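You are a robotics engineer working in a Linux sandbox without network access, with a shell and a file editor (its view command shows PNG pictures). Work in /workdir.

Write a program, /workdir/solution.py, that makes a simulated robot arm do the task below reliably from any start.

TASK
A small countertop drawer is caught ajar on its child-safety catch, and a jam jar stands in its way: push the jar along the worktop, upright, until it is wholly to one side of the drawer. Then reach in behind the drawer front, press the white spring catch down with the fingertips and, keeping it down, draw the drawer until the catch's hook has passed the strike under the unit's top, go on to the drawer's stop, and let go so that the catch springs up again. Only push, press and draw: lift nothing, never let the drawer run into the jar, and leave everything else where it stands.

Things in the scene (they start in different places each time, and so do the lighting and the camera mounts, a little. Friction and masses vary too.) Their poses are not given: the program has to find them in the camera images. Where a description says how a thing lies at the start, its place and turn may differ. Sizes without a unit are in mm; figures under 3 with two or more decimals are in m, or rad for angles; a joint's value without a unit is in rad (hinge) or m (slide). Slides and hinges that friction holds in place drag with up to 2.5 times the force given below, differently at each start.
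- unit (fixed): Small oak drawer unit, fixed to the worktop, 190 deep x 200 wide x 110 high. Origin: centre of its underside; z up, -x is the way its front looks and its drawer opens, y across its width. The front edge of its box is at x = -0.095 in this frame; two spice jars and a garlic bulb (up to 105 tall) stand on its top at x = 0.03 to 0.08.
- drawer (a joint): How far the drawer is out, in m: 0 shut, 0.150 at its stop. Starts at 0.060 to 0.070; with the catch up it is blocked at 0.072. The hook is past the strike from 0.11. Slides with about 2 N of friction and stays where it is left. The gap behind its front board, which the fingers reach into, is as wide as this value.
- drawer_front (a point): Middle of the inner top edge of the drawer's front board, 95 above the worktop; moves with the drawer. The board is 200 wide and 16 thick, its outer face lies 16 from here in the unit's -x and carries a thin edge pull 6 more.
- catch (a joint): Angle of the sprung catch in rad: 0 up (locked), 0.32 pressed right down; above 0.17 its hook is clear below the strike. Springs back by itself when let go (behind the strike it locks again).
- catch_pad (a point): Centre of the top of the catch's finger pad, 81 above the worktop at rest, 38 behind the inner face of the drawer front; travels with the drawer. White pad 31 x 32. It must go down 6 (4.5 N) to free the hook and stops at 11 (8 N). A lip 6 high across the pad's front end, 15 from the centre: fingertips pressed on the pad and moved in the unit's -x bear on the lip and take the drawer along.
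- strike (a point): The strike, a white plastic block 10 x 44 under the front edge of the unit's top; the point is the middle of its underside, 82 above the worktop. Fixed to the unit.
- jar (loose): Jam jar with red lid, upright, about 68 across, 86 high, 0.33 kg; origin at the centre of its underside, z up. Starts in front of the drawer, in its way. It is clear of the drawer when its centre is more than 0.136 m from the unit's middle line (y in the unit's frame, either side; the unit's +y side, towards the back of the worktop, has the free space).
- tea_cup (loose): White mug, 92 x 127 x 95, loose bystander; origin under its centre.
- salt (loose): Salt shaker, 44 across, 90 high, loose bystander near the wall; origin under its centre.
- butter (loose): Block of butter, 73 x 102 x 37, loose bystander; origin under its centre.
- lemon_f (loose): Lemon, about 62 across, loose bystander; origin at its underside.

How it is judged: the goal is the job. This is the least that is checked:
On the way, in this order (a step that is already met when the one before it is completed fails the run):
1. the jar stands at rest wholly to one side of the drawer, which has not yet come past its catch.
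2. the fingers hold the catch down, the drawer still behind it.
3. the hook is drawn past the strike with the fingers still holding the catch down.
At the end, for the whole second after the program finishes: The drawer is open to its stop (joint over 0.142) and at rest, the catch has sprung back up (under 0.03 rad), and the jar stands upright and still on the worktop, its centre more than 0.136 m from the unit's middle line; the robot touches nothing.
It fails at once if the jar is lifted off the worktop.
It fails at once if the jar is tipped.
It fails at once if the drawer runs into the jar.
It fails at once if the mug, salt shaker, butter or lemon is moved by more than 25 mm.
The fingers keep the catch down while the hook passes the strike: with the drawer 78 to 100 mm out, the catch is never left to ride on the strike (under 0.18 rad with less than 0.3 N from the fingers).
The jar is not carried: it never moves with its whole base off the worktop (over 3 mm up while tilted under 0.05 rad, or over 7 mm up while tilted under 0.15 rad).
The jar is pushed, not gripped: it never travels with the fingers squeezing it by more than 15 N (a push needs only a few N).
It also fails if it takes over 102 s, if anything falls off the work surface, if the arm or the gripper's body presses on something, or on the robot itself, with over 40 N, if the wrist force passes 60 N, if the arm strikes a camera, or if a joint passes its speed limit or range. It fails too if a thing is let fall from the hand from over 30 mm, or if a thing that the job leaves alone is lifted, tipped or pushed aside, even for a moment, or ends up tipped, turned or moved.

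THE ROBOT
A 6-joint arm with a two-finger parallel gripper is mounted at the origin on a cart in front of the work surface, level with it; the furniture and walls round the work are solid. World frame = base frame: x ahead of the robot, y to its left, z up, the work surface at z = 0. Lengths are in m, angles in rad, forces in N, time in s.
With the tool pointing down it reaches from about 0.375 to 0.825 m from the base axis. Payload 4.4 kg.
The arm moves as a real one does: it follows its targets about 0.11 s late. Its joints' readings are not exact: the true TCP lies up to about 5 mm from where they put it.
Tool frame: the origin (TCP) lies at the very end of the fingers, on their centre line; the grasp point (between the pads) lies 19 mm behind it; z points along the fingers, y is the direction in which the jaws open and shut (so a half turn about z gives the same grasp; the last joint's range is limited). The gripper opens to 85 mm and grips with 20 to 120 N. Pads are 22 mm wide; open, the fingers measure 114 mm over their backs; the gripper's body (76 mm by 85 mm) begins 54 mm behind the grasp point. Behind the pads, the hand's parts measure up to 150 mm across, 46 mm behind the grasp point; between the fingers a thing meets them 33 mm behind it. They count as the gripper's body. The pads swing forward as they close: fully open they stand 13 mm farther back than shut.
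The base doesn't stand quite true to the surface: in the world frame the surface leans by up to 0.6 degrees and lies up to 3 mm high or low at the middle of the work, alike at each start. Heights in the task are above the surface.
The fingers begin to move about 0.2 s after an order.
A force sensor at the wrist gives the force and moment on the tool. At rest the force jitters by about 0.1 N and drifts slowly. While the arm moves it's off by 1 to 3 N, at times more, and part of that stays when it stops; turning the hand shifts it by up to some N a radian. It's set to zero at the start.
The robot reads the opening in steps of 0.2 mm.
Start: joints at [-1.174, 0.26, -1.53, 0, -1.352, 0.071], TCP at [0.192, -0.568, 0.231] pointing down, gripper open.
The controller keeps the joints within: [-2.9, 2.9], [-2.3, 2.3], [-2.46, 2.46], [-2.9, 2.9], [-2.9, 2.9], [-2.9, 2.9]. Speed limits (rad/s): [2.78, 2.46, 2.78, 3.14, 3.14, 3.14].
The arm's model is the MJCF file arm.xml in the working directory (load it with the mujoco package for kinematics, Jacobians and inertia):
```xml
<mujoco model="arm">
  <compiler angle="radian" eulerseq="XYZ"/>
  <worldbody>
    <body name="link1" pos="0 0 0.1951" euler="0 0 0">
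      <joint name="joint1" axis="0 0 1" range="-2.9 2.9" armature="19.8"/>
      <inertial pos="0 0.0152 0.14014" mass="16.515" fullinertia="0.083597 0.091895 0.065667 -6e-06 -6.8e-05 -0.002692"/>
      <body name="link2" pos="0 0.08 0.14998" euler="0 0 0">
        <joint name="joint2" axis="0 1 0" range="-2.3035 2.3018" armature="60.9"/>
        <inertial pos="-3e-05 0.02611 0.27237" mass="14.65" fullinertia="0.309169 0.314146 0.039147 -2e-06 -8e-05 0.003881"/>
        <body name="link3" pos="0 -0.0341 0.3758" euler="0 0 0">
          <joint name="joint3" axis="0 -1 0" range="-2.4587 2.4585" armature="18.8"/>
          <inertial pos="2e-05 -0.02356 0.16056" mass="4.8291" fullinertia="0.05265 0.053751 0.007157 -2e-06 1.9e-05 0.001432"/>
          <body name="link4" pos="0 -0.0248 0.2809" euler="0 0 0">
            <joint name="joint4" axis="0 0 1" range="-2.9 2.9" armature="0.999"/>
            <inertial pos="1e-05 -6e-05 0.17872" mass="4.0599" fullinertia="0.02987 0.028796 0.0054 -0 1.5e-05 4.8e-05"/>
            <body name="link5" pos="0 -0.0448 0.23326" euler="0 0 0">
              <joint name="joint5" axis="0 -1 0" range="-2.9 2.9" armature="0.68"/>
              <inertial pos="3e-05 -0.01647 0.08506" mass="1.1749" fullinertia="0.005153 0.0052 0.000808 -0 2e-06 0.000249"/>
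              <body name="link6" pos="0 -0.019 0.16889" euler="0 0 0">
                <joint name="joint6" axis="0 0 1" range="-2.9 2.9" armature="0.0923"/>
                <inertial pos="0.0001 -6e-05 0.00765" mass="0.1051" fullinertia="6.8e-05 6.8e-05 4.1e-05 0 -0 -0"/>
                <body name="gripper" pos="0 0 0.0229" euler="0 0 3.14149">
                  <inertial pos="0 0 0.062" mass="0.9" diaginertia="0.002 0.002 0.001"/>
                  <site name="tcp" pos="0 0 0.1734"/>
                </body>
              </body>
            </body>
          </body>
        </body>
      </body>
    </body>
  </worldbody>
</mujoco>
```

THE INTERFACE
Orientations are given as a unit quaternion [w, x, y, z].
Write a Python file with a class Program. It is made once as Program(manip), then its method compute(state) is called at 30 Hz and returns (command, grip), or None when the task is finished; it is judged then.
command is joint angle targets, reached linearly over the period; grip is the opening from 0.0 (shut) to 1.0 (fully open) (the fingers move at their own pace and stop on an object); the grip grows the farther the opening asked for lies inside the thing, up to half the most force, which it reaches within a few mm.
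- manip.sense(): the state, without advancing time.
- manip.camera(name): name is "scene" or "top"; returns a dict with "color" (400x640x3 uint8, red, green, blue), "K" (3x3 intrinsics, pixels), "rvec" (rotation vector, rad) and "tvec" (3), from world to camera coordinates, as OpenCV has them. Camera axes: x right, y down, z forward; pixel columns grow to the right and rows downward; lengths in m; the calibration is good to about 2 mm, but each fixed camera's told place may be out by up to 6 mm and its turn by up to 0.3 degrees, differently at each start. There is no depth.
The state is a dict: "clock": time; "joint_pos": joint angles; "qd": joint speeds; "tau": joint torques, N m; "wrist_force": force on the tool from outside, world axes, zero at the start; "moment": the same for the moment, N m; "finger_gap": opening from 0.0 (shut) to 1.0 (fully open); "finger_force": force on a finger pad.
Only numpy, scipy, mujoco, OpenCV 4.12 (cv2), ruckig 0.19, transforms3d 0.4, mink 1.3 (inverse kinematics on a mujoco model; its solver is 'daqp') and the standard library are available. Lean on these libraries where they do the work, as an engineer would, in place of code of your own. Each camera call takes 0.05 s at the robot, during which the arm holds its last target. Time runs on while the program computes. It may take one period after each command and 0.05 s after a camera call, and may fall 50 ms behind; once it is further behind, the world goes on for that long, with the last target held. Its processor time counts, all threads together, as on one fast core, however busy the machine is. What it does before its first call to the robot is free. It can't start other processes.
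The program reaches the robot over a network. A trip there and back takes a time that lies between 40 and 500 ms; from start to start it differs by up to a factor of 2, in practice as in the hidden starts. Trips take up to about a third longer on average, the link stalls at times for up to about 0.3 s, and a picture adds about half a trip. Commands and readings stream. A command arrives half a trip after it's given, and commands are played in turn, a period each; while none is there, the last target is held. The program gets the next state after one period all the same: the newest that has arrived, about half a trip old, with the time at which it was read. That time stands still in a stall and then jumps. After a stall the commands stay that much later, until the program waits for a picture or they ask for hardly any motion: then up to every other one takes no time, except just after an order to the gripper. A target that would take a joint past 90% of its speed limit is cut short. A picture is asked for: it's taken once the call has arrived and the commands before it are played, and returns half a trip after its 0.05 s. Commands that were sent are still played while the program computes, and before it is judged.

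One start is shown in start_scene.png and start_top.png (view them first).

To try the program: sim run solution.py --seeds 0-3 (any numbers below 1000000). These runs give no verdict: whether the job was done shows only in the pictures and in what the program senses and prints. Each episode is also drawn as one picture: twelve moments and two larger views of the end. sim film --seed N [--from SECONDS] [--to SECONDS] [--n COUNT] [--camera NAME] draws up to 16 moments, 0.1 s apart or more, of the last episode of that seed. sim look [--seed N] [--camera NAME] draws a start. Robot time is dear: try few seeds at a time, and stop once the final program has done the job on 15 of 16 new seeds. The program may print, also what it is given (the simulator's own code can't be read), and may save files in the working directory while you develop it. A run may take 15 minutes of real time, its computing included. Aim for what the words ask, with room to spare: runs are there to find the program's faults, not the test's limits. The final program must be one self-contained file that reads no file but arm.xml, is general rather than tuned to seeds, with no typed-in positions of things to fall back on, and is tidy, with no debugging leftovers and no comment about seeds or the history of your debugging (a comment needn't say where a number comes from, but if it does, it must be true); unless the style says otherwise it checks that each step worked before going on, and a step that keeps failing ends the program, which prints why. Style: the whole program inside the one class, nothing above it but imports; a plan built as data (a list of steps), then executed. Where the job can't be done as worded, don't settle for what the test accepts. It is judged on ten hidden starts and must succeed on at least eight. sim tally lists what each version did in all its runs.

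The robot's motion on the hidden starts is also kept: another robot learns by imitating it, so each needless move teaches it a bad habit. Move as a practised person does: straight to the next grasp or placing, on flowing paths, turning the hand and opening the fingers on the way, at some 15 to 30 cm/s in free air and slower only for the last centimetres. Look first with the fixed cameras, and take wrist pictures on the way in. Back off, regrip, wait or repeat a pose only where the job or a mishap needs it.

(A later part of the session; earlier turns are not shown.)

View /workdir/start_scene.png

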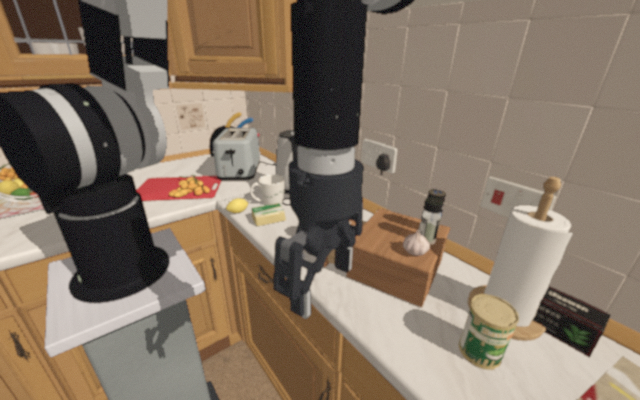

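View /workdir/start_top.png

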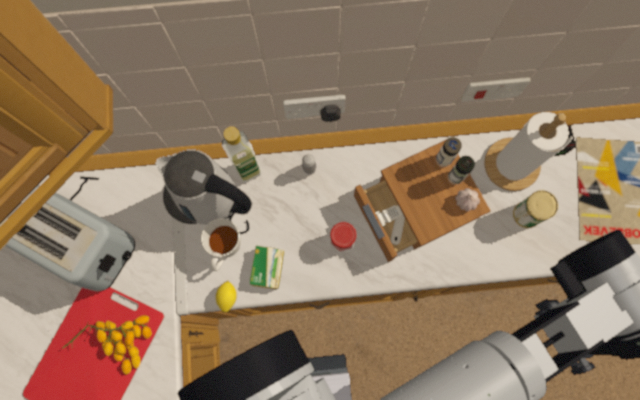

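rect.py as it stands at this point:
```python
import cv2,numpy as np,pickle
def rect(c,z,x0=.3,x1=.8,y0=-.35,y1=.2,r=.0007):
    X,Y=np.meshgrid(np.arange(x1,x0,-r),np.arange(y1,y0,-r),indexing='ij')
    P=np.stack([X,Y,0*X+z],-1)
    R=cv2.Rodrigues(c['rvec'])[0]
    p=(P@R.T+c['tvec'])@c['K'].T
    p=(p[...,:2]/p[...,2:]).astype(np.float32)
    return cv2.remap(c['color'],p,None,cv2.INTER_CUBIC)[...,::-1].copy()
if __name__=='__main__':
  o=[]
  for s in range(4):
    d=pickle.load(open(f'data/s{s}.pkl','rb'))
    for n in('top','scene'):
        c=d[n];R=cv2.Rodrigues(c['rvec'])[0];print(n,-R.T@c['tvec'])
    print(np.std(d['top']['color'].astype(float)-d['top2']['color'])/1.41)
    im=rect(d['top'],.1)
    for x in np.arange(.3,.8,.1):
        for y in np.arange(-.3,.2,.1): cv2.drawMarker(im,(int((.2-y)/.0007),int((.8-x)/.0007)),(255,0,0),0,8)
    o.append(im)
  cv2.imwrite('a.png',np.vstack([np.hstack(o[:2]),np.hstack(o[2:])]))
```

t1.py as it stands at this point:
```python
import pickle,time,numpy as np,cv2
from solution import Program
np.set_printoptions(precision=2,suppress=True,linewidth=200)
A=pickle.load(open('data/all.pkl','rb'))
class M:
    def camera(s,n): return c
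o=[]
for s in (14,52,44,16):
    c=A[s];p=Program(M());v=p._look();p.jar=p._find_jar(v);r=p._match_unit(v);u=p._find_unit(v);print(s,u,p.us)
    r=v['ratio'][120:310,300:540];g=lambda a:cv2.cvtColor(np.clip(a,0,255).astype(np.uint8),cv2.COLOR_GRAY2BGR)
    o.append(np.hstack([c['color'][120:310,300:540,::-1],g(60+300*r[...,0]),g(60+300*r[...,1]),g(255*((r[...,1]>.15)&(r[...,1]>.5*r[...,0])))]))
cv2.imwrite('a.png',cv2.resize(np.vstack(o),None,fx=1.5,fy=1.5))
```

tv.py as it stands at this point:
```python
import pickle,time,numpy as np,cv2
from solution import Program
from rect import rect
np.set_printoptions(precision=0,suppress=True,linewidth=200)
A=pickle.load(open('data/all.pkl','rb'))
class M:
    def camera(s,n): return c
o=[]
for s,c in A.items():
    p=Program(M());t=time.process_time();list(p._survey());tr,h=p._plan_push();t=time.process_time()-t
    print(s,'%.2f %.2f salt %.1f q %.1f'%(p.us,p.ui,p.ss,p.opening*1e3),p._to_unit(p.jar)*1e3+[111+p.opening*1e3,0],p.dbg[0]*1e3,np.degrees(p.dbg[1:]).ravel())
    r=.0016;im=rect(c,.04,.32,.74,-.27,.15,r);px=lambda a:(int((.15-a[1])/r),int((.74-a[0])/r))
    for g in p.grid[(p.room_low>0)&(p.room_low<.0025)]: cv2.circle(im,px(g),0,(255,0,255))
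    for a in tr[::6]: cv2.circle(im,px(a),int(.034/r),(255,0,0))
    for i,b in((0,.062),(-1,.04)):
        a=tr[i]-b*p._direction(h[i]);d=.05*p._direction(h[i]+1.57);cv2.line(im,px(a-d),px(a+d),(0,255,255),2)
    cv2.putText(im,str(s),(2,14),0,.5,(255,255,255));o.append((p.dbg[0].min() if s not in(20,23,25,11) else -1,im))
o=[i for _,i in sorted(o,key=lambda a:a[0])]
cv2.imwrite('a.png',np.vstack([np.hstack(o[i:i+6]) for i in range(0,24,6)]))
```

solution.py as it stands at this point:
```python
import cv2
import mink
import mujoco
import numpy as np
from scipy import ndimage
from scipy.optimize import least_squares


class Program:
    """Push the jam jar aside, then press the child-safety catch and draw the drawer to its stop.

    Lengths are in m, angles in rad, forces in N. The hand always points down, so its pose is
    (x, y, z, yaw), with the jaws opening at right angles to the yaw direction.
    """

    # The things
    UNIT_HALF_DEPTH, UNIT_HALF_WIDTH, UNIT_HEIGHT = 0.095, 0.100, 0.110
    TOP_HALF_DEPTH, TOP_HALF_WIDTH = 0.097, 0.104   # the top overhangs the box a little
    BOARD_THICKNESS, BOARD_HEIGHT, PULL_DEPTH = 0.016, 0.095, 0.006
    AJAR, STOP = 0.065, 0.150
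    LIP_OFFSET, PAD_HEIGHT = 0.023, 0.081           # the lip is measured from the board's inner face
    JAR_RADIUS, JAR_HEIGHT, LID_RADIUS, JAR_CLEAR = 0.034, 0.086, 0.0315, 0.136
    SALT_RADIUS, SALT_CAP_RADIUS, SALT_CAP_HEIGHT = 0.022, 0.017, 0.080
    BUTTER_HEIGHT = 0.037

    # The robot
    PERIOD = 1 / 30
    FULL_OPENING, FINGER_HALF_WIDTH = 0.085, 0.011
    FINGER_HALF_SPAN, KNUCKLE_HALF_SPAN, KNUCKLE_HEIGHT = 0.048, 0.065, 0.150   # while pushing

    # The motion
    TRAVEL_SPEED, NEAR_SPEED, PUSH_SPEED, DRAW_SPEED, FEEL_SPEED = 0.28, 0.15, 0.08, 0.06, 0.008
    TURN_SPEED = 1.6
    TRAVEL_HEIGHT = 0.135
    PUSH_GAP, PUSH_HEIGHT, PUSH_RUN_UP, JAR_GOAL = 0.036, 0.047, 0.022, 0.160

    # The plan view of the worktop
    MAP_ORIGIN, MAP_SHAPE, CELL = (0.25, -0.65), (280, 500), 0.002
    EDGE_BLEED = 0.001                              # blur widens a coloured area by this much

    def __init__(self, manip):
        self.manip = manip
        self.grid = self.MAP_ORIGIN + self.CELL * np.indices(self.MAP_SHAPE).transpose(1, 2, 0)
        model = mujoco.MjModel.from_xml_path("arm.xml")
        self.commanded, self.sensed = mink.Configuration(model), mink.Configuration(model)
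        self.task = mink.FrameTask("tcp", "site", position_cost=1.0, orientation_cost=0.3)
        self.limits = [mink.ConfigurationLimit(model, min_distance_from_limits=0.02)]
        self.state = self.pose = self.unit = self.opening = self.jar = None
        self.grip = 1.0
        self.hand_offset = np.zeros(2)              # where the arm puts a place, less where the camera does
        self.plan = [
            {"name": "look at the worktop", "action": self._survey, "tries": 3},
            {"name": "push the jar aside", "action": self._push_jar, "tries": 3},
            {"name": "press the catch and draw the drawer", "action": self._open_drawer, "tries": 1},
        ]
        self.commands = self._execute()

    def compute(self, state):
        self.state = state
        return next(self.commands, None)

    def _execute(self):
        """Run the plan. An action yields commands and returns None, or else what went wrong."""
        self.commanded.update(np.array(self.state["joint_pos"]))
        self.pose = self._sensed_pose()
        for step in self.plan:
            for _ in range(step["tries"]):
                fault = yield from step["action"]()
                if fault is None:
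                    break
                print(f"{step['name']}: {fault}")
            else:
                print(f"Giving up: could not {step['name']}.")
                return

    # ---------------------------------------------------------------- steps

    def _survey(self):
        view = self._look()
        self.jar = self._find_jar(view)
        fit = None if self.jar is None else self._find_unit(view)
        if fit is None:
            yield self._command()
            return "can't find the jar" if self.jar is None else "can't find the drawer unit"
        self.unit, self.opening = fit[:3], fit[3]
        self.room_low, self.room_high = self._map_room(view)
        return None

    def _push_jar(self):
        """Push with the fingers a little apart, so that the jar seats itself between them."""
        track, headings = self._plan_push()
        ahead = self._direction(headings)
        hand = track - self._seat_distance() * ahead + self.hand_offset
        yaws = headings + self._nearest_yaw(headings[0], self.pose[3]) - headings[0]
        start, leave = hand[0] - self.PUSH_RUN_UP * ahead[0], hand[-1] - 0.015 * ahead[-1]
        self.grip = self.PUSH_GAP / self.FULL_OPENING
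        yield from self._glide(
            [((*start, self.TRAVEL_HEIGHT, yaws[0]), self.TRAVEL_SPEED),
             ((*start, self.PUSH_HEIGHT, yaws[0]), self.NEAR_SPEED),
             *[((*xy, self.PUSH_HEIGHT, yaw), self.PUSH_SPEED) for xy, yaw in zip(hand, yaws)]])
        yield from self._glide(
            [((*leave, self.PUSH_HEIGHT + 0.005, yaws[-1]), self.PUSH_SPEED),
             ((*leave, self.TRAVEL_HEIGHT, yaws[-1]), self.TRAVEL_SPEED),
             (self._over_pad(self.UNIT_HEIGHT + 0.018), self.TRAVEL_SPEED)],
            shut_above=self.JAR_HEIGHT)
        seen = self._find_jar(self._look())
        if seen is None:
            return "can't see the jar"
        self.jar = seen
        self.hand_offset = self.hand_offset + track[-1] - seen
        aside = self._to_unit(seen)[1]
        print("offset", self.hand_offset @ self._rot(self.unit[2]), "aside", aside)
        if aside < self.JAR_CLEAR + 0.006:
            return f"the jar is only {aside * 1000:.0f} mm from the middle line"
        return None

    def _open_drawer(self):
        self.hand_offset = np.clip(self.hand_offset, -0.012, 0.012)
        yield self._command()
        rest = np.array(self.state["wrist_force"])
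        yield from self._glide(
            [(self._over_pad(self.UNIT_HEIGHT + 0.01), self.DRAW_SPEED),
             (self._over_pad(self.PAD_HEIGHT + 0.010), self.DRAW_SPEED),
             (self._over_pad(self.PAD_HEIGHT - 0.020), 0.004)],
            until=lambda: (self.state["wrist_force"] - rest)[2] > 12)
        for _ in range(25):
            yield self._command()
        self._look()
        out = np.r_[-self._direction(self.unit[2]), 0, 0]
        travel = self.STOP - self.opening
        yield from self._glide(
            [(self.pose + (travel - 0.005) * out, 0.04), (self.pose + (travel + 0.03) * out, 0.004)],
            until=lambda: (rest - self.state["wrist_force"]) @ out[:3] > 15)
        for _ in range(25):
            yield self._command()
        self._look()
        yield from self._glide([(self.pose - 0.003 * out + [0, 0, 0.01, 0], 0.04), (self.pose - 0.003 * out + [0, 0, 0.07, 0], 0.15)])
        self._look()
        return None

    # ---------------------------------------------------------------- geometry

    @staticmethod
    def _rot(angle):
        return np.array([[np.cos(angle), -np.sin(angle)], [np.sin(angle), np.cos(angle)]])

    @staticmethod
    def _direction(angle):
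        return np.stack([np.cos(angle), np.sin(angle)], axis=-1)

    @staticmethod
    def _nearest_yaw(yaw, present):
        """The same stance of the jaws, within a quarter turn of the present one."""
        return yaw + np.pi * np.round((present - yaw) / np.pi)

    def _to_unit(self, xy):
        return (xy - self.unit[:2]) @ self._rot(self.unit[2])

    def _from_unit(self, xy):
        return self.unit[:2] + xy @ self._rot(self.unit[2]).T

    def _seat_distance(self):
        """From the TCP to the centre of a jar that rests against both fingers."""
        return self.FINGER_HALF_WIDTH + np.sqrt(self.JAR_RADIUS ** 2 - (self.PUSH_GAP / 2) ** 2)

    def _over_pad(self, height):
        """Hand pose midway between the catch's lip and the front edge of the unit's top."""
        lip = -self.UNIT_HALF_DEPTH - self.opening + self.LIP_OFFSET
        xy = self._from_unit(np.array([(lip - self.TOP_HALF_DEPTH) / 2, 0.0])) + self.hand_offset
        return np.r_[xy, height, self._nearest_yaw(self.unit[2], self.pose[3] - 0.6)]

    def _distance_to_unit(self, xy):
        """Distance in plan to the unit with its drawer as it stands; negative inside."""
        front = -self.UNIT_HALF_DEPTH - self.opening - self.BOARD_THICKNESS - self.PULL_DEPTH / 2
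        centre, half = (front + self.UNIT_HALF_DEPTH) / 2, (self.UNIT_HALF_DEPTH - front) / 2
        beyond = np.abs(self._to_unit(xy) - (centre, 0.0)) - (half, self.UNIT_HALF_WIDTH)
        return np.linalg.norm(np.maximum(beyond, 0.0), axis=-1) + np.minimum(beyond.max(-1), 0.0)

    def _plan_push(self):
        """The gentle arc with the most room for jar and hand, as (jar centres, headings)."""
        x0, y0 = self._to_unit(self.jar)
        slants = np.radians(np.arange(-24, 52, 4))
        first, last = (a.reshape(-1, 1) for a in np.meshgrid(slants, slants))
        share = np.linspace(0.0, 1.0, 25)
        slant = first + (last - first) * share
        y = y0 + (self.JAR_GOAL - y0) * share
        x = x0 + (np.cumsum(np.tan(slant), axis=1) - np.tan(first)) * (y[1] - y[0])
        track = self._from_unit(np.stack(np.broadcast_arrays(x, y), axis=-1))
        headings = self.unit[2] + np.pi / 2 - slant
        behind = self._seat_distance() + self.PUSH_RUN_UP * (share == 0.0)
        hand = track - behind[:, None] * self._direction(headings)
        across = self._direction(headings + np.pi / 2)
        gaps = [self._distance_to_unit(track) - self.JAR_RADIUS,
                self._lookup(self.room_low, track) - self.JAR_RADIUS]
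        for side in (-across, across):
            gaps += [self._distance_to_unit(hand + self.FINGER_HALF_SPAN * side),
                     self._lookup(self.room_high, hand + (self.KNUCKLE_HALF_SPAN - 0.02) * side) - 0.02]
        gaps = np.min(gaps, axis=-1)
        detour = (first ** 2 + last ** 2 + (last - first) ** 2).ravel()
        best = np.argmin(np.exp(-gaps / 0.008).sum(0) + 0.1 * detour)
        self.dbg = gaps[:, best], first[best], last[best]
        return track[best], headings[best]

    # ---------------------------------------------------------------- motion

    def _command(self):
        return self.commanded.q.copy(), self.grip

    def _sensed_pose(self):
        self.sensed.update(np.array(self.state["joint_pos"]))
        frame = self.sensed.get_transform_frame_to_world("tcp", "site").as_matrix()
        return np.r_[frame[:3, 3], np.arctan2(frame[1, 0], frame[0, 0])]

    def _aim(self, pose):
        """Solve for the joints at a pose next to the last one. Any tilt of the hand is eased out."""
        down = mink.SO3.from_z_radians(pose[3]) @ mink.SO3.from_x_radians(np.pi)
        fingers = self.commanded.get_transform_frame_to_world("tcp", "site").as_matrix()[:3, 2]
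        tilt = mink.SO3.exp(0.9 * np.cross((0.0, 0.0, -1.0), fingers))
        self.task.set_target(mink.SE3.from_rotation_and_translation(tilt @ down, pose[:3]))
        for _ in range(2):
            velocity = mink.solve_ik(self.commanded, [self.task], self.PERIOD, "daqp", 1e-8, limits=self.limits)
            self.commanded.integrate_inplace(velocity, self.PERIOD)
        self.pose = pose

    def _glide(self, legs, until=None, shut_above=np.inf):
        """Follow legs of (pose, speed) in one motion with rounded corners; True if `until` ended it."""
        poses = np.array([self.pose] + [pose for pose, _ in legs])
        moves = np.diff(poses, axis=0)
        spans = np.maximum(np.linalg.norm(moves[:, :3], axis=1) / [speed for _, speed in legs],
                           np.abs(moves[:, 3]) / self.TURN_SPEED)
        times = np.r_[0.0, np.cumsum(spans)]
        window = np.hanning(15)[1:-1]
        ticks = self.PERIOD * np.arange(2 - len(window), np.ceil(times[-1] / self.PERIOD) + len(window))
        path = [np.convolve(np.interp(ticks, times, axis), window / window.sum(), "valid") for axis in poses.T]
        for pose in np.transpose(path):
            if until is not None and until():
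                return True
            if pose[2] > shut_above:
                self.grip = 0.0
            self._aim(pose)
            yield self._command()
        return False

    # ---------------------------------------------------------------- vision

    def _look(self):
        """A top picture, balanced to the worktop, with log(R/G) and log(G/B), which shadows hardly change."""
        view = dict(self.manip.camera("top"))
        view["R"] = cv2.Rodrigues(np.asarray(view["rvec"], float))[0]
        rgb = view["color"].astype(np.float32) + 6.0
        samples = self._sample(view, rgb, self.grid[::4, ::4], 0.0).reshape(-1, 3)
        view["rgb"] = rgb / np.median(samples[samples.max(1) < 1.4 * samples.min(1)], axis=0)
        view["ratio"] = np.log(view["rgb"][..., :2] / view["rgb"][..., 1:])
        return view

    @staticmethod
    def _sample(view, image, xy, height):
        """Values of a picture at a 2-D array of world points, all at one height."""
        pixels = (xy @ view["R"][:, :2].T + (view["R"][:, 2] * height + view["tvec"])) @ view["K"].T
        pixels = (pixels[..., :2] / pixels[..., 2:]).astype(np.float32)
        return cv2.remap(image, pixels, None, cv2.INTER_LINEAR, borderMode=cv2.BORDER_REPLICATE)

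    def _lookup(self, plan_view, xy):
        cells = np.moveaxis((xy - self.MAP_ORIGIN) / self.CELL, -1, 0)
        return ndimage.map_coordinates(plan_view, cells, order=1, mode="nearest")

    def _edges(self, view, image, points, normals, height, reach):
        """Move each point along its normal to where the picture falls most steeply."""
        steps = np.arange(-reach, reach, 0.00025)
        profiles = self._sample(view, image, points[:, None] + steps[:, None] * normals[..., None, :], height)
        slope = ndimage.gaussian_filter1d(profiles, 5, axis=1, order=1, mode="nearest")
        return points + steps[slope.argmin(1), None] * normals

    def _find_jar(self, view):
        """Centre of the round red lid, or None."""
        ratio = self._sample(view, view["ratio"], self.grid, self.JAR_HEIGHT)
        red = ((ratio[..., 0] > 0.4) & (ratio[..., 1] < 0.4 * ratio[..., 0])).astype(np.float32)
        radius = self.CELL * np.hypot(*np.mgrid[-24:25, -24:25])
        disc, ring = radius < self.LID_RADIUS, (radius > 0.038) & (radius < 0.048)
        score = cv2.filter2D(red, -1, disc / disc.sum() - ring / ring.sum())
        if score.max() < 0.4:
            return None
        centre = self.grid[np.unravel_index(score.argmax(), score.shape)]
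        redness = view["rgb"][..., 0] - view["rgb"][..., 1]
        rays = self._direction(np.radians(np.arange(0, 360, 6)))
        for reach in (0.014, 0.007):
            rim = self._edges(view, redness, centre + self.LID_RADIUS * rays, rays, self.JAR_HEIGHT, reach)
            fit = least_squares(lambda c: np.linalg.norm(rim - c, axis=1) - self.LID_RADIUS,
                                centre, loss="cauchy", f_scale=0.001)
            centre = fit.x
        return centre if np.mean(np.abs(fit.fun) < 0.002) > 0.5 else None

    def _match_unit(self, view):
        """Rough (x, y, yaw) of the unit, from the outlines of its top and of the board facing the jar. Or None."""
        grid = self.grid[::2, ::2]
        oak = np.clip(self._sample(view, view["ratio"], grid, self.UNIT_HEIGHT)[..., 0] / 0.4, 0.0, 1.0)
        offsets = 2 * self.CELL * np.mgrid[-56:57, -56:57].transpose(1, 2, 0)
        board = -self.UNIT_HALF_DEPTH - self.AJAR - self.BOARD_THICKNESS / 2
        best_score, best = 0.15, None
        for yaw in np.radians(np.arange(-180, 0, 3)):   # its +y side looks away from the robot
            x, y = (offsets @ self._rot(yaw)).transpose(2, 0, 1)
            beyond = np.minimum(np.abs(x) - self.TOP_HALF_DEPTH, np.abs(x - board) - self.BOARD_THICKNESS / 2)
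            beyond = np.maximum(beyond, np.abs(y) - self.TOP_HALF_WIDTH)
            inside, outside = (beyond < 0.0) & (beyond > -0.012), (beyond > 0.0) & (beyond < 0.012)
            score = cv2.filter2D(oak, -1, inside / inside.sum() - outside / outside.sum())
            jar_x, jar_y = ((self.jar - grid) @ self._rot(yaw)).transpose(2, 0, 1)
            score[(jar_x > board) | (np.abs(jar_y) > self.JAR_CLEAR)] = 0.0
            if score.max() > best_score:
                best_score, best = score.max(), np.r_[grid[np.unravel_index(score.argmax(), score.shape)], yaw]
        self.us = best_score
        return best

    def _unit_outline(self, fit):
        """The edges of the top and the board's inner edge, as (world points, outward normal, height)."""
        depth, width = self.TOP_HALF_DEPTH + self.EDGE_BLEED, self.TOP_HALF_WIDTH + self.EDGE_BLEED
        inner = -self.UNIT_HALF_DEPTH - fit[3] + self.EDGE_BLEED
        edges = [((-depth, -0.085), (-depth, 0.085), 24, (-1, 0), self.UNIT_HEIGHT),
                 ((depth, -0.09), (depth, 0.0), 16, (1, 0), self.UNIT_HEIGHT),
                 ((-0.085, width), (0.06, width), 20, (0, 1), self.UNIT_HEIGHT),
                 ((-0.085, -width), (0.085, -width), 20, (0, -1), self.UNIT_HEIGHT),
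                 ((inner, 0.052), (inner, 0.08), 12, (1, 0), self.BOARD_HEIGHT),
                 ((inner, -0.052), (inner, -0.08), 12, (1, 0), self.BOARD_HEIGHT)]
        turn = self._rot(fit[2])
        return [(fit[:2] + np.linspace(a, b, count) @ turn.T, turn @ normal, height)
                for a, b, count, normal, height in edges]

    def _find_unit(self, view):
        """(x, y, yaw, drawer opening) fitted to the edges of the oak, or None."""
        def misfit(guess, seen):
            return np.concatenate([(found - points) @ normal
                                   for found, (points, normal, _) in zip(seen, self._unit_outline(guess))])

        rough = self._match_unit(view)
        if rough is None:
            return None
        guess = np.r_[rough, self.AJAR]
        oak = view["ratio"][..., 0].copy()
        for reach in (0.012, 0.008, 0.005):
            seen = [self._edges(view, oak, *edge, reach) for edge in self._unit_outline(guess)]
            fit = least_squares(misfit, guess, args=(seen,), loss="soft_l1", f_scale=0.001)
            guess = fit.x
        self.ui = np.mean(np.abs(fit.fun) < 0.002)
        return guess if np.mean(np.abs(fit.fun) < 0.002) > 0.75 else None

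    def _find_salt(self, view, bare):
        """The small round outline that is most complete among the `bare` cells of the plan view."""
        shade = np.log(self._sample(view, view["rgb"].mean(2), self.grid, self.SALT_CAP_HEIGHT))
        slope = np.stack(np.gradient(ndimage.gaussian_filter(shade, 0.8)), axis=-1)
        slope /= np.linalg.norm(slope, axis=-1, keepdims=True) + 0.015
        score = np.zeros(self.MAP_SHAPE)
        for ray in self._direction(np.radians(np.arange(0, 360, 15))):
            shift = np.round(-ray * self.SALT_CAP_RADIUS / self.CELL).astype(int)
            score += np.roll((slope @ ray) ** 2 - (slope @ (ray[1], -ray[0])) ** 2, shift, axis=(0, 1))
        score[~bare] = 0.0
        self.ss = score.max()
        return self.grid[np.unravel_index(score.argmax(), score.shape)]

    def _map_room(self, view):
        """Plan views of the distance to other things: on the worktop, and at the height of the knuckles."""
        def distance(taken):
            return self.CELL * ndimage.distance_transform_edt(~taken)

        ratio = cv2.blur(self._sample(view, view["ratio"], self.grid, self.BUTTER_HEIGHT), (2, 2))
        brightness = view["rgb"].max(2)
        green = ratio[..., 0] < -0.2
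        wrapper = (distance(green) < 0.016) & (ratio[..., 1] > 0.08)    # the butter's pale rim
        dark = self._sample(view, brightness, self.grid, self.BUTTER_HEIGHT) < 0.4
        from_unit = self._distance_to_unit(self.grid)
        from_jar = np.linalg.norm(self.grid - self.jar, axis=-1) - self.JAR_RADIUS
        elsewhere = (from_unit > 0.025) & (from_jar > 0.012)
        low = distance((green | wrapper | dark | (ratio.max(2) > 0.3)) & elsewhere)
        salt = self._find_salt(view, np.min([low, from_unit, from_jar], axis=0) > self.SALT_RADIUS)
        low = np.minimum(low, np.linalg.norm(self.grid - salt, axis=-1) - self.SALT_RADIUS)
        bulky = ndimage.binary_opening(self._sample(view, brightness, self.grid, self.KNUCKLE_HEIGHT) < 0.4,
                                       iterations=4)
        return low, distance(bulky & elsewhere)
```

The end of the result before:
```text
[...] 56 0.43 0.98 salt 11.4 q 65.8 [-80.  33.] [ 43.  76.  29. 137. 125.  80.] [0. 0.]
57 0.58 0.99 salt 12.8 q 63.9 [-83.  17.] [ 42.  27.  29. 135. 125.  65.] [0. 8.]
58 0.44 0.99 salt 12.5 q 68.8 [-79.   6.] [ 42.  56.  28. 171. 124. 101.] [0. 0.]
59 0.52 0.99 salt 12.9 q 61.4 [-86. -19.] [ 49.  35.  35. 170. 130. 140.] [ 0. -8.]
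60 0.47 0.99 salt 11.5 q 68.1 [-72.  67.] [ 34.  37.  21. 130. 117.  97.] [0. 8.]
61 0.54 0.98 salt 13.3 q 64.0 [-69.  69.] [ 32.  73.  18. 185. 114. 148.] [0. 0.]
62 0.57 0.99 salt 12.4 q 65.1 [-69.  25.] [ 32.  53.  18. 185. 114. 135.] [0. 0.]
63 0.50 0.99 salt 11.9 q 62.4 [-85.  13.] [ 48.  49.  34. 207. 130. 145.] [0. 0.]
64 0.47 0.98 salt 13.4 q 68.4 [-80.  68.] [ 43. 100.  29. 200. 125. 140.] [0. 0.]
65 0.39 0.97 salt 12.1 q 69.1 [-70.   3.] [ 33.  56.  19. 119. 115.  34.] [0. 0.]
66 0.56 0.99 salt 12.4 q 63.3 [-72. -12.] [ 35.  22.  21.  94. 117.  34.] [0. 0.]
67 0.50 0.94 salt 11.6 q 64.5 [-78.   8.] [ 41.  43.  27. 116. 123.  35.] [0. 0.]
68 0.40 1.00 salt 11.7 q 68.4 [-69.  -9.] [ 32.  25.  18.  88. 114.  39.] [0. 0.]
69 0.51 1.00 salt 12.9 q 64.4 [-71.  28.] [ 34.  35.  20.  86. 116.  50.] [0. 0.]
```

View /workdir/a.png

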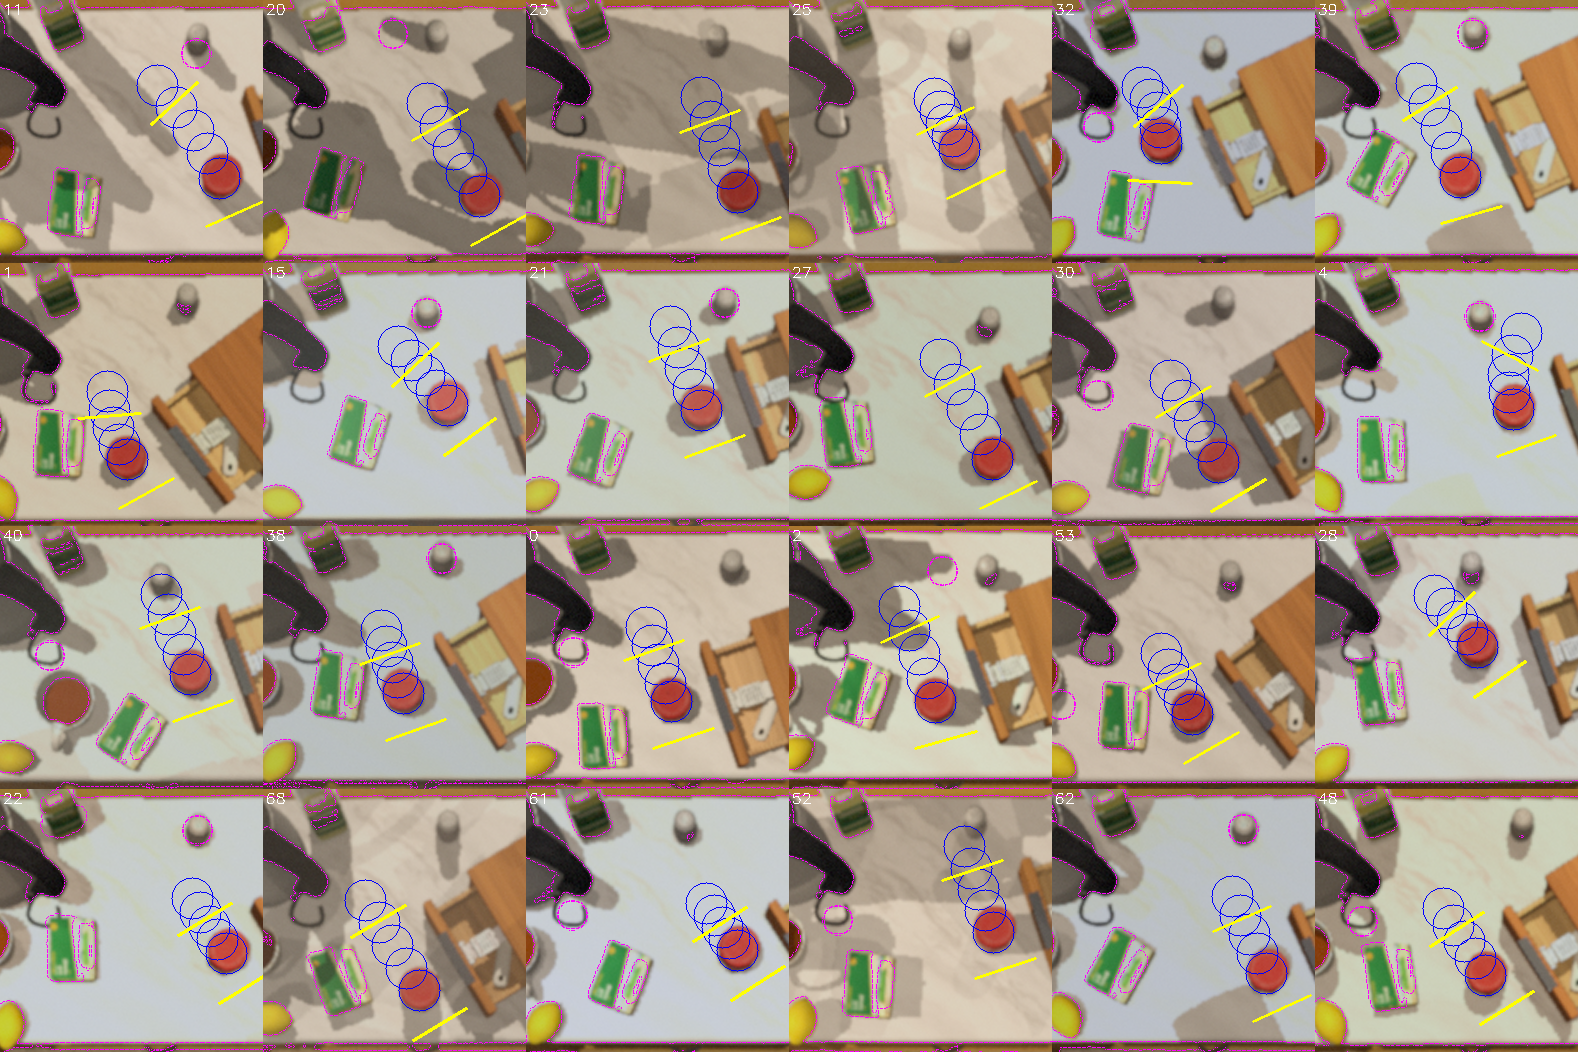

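```bash
cd /workdir; python -c "
import cv2,numpy as np,pickle
from rect import rect
A=pickle.load(open('data/all.pkl','rb'));o=[]
for s,c in A.items():
    im=rect(c,.08,.585,.72,-.25,-.06,.0009);cv2.putText(im,str(s),(2,14),0,.5,(255,255,255));o.append(im)
cv2.imwrite('a.png',np.vstack([np.hstack(o[i:i+8]) for i in range(0,64,8)]))
"
```

View /workdir/a.png

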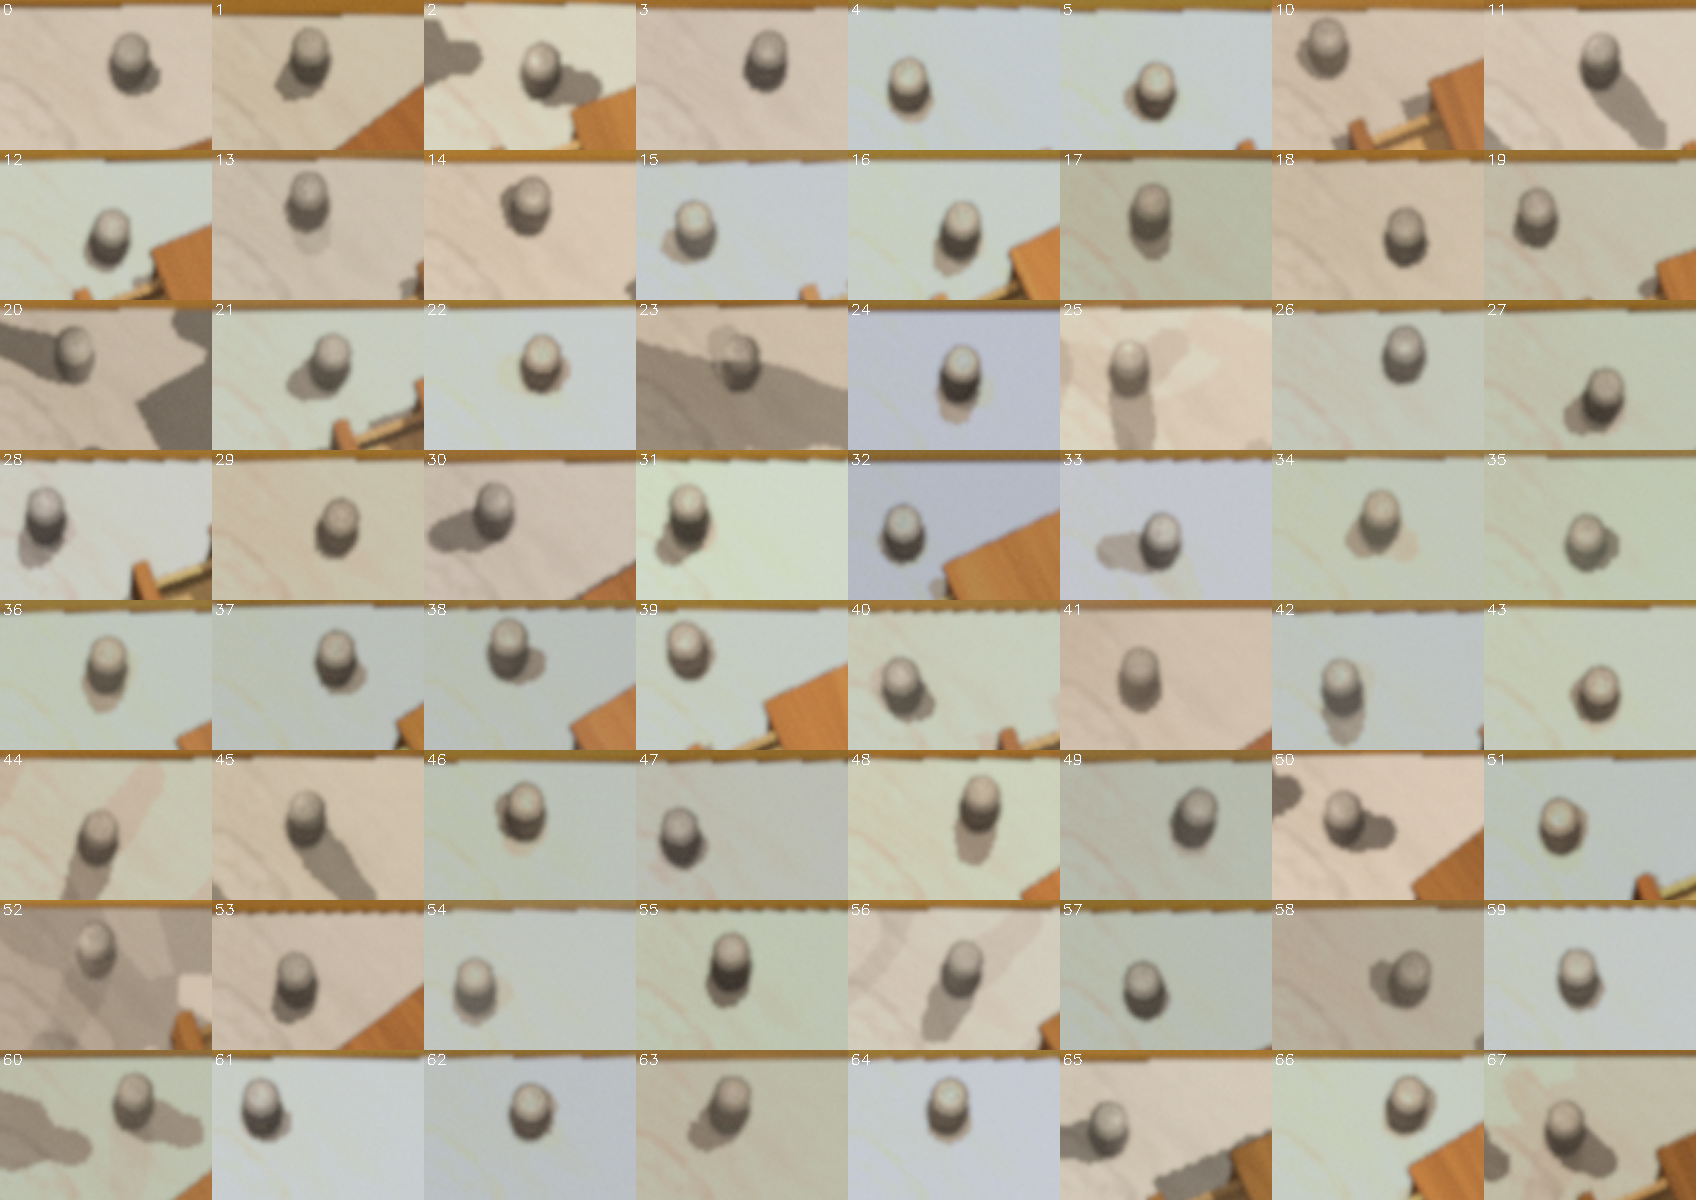

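```bash
cd /workdir; python - <<'E'
s=open('solution.py').read()
a=s.index("    def _find_salt")
s=s[:a]+'''    def _find_salt(self, view, candidates):
        """The cell that looks most like the shaker: a pale cap with a dark body on the camera's side."""
        shade = np.log(self._sample(view, view["rgb"].mean(2), self.grid, self.SALT_CAP_HEIGHT))
        slope = np.stack(np.gradient(ndimage.gaussian_filter(shade, 0.8)), axis=-1)
        slope /= np.linalg.norm(slope, axis=-1, keepdims=True) + 0.01
        far = self._direction(np.radians(np.arange(-90, 91, 15)))
        near = -self._direction(np.radians(np.arange(-60, 61, 10)))
        arcs = [(0.017 * far, far), (0.013 * near, -near), ((-0.018, 0.0) - 0.019 * far, -far)]
        fits = [np.mean([np.roll(slope @ brighter, np.round(-point / self.CELL).astype(int), axis=(0, 1))
                         for point, brighter in zip(*arc)], axis=0) for arc in arcs]
        score = (np.mean(fits, axis=0) + np.min(fits, axis=0)) * candidates
        self.ss = score.max(); self.salt = self.grid[np.unravel_index(score.argmax(), score.shape)]; self.s2 = score[np.linalg.norm(self.grid - self.salt, axis=-1) > .03].max()
        return self.grid[np.unravel_index(score.argmax(), score.shape)]

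    def _map_room(self, view):
        """Plan views of the distance to other things: on the worktop, and at the height of the knuckles."""
        def distance(taken):
            return self.CELL * ndimage.distance_transform_edt(~taken)

        from_unit = self._distance_to_unit(self.grid)
        from_jar = np.linalg.norm(self.grid - self.jar, axis=-1) - self.JAR_RADIUS
        elsewhere = (from_unit > 0.025) & (from_jar > 0.012)
        ratio = cv2.blur(self._sample(view, view["ratio"], self.grid, self.BUTTER_HEIGHT), (3, 3))
        green = ratio[..., 0] < -0.2
        pale_rim = (distance(green) < 0.016) & (ratio[..., 1] > 0.06)   # of the butter's wrapper
        coloured = green | pale_rim | (ratio.max(2) > 0.3)
        low_light, high_light = (self._sample(view, view["rgb"].max(2), self.grid, height)
                                 for height in (self.BUTTER_HEIGHT, self.KNUCKLE_HEIGHT))
        cord = low_light < 0.6 * ndimage.grey_closing(low_light, size=5)
        low = distance((coloured | cord | (low_light < self.BLACK)) & elsewhere)
        salt = self._find_salt(view, (distance(coloured) > 0.006) & (from_unit > self.SALT_RADIUS)
                               & (self.grid[..., 0] > self.unit[0]) & (self._to_unit(self.grid)[..., 1] > 0.0))
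        low = np.minimum(low, np.linalg.norm(self.grid - salt, axis=-1) - self.SALT_RADIUS)
        return low, distance(ndimage.binary_opening(high_light < self.BLACK, iterations=5) & elsewhere)
'''
s=s.replace("SALT_RADIUS, SALT_CAP_RADIUS, SALT_CAP_HEIGHT = 0.022, 0.017, 0.080","SALT_RADIUS, SALT_CAP_HEIGHT = 0.022, 0.085")
s=s.replace("    EDGE_BLEED = ","    BLACK = 0.4                                     # as a share of the worktop's brightness\n    EDGE_BLEED = ")
s=s.replace("np.arange(-24, 52, 4)","np.arange(-40, 52, 4)")
open('solution.py','w').write(s)
E
sed -i "s/salt %.1f/salt %.2f %.2f/; s/p.ss,p.opening\*1e3),/p.ss,p.s2,p.opening*1e3),p.salt*1e3,round(t,2),/" tv.py; python tv.py
```

View /workdir/a.png

```text
0 0.47 0.98 salt 1.74 1.40 q 66.5 [ 674. -176.] 0.59 [-67.  34.] [ 30.  44.  16. 110. 112.  38.] [0. 0.]
1 0.53 0.99 salt 1.74 1.16 q 62.7 [ 678. -148.] 0.58 [-79.  53.] [ 26.  13.  16. 104. 110.  40.] [ 8. 32.]
2 0.45 0.95 salt 1.71 0.95 q 65.4 [ 666. -166.] 0.54 [-73.  -3.] [ 33.  30.  19.  94. 115.  17.] [ 4. -4.]
3 0.45 0.99 salt 1.75 1.25 q 60.7 [ 676. -178.] 0.52 [-82.  23.] [ 45.  49.  31. 168. 127. 114.] [0. 0.]
4 0.51 0.95 salt 1.71 1.39 q 65.9 [ 652. -114.] 0.53 [-77.  51.] [ 40.  17.  15. 129. 109. 108.] [-12. -40.]
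5 0.53 0.97 salt 1.71 1.46 q 60.2 [ 648. -146.] 0.52 [-83.  16.] [ 46.  31.  28. 136. 124.  97.] [ -4. -24.]
10 0.43 0.99 salt 1.69 1.18 q 65.2 [ 686. -110.] 0.59 [-82.  42.] [ 39.  37.  24. 112. 120.  22.] [8. 0.]
11 0.39 0.92 salt 1.68 1.11 q 59.2 [ 674. -164.] 0.54 [-75. -13.] [ 38.  33.  23. 127. 118. 116.] [  0. -24.]
12 0.55 1.00 salt 1.73 1.26 q 63.3 [ 650. -160.] 0.48 [-82.  40.] [ 38.  43.  23.  85. 118.  22.] [12. -8.]
13 0.41 1.00 salt 1.74 1.09 q 60.2 [ 684. -146.] 0.52 [-73.  35.] [ 36.  50.  22. 153. 118.  72.] [0. 0.]
14 0.43 0.99 salt 1.55 1.37 q 66.0 [ 680. -154.] 0.53 [-75.  48.] [ 38.  72.  24. 179. 120. 124.] [0. 0.]
15 0.50 1.00 salt 1.68 1.06 q 65.7 [ 658. -112.] 0.55 [-82.  45.] [ 45.  21.  23. 123. 118.  82.] [ -8. -40.]
16 0.46 0.95 salt 1.68 1.37 q 65.0 [ 658. -162.] 0.51 [-84.  59.] [ 46.  40.  31.  93. 126.  29.] [ 4. -8.]
17 0.46 0.99 salt 1.72 1.09 q 62.3 [ 674. -142.] 0.5 [-81.  18.] [ 44.  58.  30. 175. 126. 104.] [0. 0.]
18 0.44 0.98 salt 1.77 1.04 q 69.2 [ 650. -180.] 0.53 [-71.  37.] [ 34.  31.  19. 164. 115. 120.] [ 0. -8.]
19 0.54 1.00 salt 1.75 1.11 q 62.4 [ 668. -108.] 0.61 [-75.  50.] [ 38.  34.  23. 116. 119.  36.] [ 0. -8.]
20 0.36 0.99 salt 1.53 1.34 q 63.2 [ 678. -126.] 0.56 [-86. -11.] [ 49.  48.  35. 188. 131. 117.] [0. 0.]
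21 0.52 1.00 salt 1.70 1.09 q 66.4 [ 674. -168.] 0.53 [-66.  18.] [ 29.  38.  15. 118. 111.  70.] [0. 0.]
22 0.54 0.98 salt 1.70 1.12 q 64.1 [ 672. -166.] 0.59 [-69.  56.] [ 32.  51.  18. 180. 114. 161.] [0. 0.]
23 0.43 0.98 salt 1.33 1.06 q 65.6 [ 674. -152.] 0.58 [-70.  -2.] [ 33.  37.  19. 174. 115. 121.] [0. 0.]
24 0.44 1.00 salt 1.66 0.98 q 65.3 [ 664. -162.] 0.6 [-75.  59.] [ 38.  56.  24. 181. 120. 126.] [0. 0.]
25 0.35 1.00 salt 1.55 1.13 q 58.7 [ 668. -122.] 0.54 [-88.  69.] [ 51.  41.  36. 153. 132.  82.] [ 0. -4.]
26 0.47 1.00 salt 1.74 1.02 q 67.3 [ 680. -180.] 0.53 [-73.  36.] [ 36.  47.  22. 179. 118. 118.] [0. 0.]
27 0.51 0.99 salt 1.72 1.27 q 69.0 [ 642. -168.] 0.56 [-67. -20.] [ 30.  38.  16. 158. 112.  92.] [ 0. -4.]
28 0.43 0.99 salt 1.72 1.13 q 59.9 [ 670. -100.] 0.56 [-84.  59.] [ 47.  23.  21.  73. 115.  53.] [-12. -40.]
29 0.47 0.95 salt 1.73 1.21 q 60.5 [ 660. -174.] 0.64 [-89.  15.] [ 52.  50.  38. 162. 134.  84.] [0. 0.]
30 0.48 0.98 salt 1.71 1.11 q 67.7 [ 674. -124.] 0.6 [-67.   8.] [ 30.  20.  16. 117. 112.  66.] [0. 0.]
31 0.48 0.98 salt 1.69 1.22 q 66.9 [ 672. -106.] 0.61 [-83. -15.] [ 46.  46.  31. 170. 127. 106.] [ 0. -4.]
32 0.59 0.99 salt 1.70 1.46 q 66.2 [ 656. -110.] 0.6 [-66.  66.] [17.  6. -1. 60. 90.  6.] [ 28. -16.]
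33 0.49 0.99 salt 1.69 1.37 q 65.7 [ 648. -152.] 0.6 [-78.  47.] [ 41.  38.  27. 188. 123. 117.] [0. 0.]
34 0.49 0.99 salt 1.69 1.13 q 65.2 [ 668. -158.] 0.57 [-72.  59.] [ 35.  55.  21. 180. 117. 129.] [0. 0.]
35 0.50 0.99 salt 1.63 1.27 q 60.5 [ 648. -152.] 0.57 [-89.  21.] [ 52.  52.  38. 218. 134. 171.] [0. 0.]
36 0.52 0.99 salt 1.68 1.11 q 66.9 [ 670. -156.] 0.61 [-75.  27.] [ 38.  48.  24. 124. 120.  58.] [0. 0.]
37 0.54 0.99 salt 1.74 1.42 q 62.5 [ 676. -172.] 0.57 [-79.  68.] [ 42.  65.  28. 133. 124.  75.] [0. 0.]
38 0.55 0.95 salt 1.73 1.11 q 66.9 [ 686. -136.] 0.59 [-82.  56.] [ 34.  17.  20. 108. 116.  39.] [12. 12.]
39 0.59 1.00 salt 1.63 1.05 q 64.1 [ 684. -104.] 0.61 [-72.  -7.] [ 30.  27.  15.  77. 110.  10.] [ 8. -8.]
40 0.51 0.98 salt 1.72 0.96 q 66.7 [ 652. -108.] 0.6 [-67.  23.] [ 30.  13.   8. 105. 103.  71.] [ -8. -40.]
41 0.43 1.00 salt 1.72 1.21 q 68.4 [ 660. -132.] 0.58 [-75.  26.] [ 33.  21.  20. 143. 116.  88.] [ 0. 12.]
42 0.44 0.96 salt 1.68 1.10 q 60.3 [ 650. -122.] 0.6 [-73.  48.] [ 36.  37.  22. 160. 118.  99.] [0. 0.]
43 0.48 0.99 salt 1.67 1.44 q 65.3 [ 646. -164.] 0.58 [-81.  47.] [ 44.  71.  30. 191. 126. 142.] [0. 0.]
44 0.38 0.97 salt 1.66 1.05 q 61.0 [ 650. -150.] 0.56 [-75.  -5.] [ 38.  26.  24. 219. 120. 191.] [0. 0.]
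45 0.46 1.00 salt 1.65 1.39 q 63.5 [ 666. -144.] 0.57 [-73.  52.] [ 36.  73.  22. 195. 118. 141.] [0. 0.]
46 0.42 0.96 salt 1.67 1.34 q 69.2 [ 674. -150.] 0.5 [-79.  36.] [ 42.  66.  28. 205. 124. 146.] [0. 0.]
47 0.53 0.99 salt 1.75 1.16 q 69.2 [ 652. -100.] 0.56 [-75.  -2.] [ 36.  22.  22. 148. 118. 145.] [0. 4.]
48 0.53 0.99 salt 1.69 1.31 q 66.0 [ 680. -180.] 0.53 [-70.  33.] [ 33.  50.  19. 130. 115.  80.] [0. 0.]
49 0.44 0.96 salt 1.65 1.17 q 65.3 [ 670. -184.] 0.46 [-84.  50.] [ 47.  79.  33. 207. 129. 168.] [0. 0.]
50 0.44 0.99 salt 1.71 1.15 q 61.4 [ 668. -124.] 0.55 [-78. -14.] [ 41.  29.  27. 104. 123.  72.] [0. 0.]
51 0.56 0.98 salt 1.68 1.12 q 66.5 [ 662. -128.] 0.47 [-79.  52.] [ 42.  24.  24. 112. 120.  82.] [ -4. -32.]
52 0.37 0.99 salt 1.19 1.12 q 64.2 [ 648. -512.] 0.49 [-69.  16.] [ 32.  48.  18. 115. 114. 117.] [0. 0.]
53 0.49 0.99 salt 1.72 1.03 q 59.9 [ 656. -136.] 0.45 [-78.  53.] [ 32.  17.  19. 102. 115.  58.] [ 8. 12.]
54 0.51 0.99 salt 1.68 1.12 q 60.3 [ 652. -106.] 0.49 [-82.  41.] [ 45.  49.  31. 190. 127. 158.] [0. 0.]
55 0.49 0.96 salt 1.74 1.12 q 64.4 [ 674. -146.] 0.5 [-73.  44.] [ 36.  52.  22. 108. 118. 125.] [0. 0.]
56 0.43 0.98 salt 1.68 1.04 q 65.8 [ 666. -164.] 0.47 [-80.  33.] [ 43.  77.  29. 137. 125.  80.] [0. 0.]
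57 0.58 0.99 salt 1.74 1.17 q 63.9 [ 648. -134.] 0.51 [-83.  17.] [ 42.  27.  29. 135. 125.  65.] [0. 8.]
58 0.44 0.99 salt 1.62 1.13 q 68.8 [ 658. -184.] 0.49 [-79.   6.] [ 42.  52.  28. 171. 124. 101.] [0. 0.]
59 0.52 0.99 salt 1.74 1.14 q 61.4 [ 660. -144.] 0.41 [-86. -19.] [ 49.  36.  34. 168. 130. 140.] [  0. -12.]
60 0.47 0.99 salt 1.71 1.08 q 68.1 [ 682. -180.] 0.43 [-72.  67.] [ 34.  37.  21. 130. 117.  97.] [0. 8.]
61 0.54 0.98 salt 1.74 1.30 q 64.0 [ 678. -104.] 0.5 [-69.  69.] [ 32.  70.  18. 185. 114. 148.] [0. 0.]
62 0.57 0.99 salt 1.71 1.40 q 65.1 [ 674. -156.] 0.54 [-69.  25.] [ 32.  51.  18. 185. 114. 135.] [0. 0.]
63 0.50 0.99 salt 1.69 1.17 q 62.4 [ 680. -146.] 0.67 [-85.  13.] [ 48.  49.  34. 207. 130. 145.] [0. 0.]
64 0.47 0.98 salt 1.71 1.43 q 68.4 [ 678. -150.] 0.56 [-80.  68.] [ 43.  73.  29. 200. 125. 140.] [0. 0.]
65 0.39 0.97 salt 1.68 1.21 q 69.1 [ 658. -104.] 0.62 [-70.   3.] [ 33.  35.  18. 108. 114.  32.] [  0. -12.]
66 0.56 0.99 salt 1.64 1.28 q 63.3 [ 682. -184.] 0.67 [-72. -12.] [ 35.  21.  21.  94. 117.  34.] [0. 0.]
67 0.50 0.94 salt 1.68 1.24 q 64.5 [ 658. -132.] 0.5 [-78.   8.] [ 41.  43.  27. 116. 123.  35.] [0. 0.]
68 0.40 1.00 salt 1.66 1.14 q 68.4 [ 678. -146.] 0.59 [-69.  -9.] [ 32.  24.  18.  88. 114.  41.] [0. 0.]
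69 0.51 1.00 salt 1.74 1.10 q 64.4 [ 678. -138.] 0.6 [-71.  28.] [ 34.  35.  20.  86. 116.  50.] [0. 0.]
```

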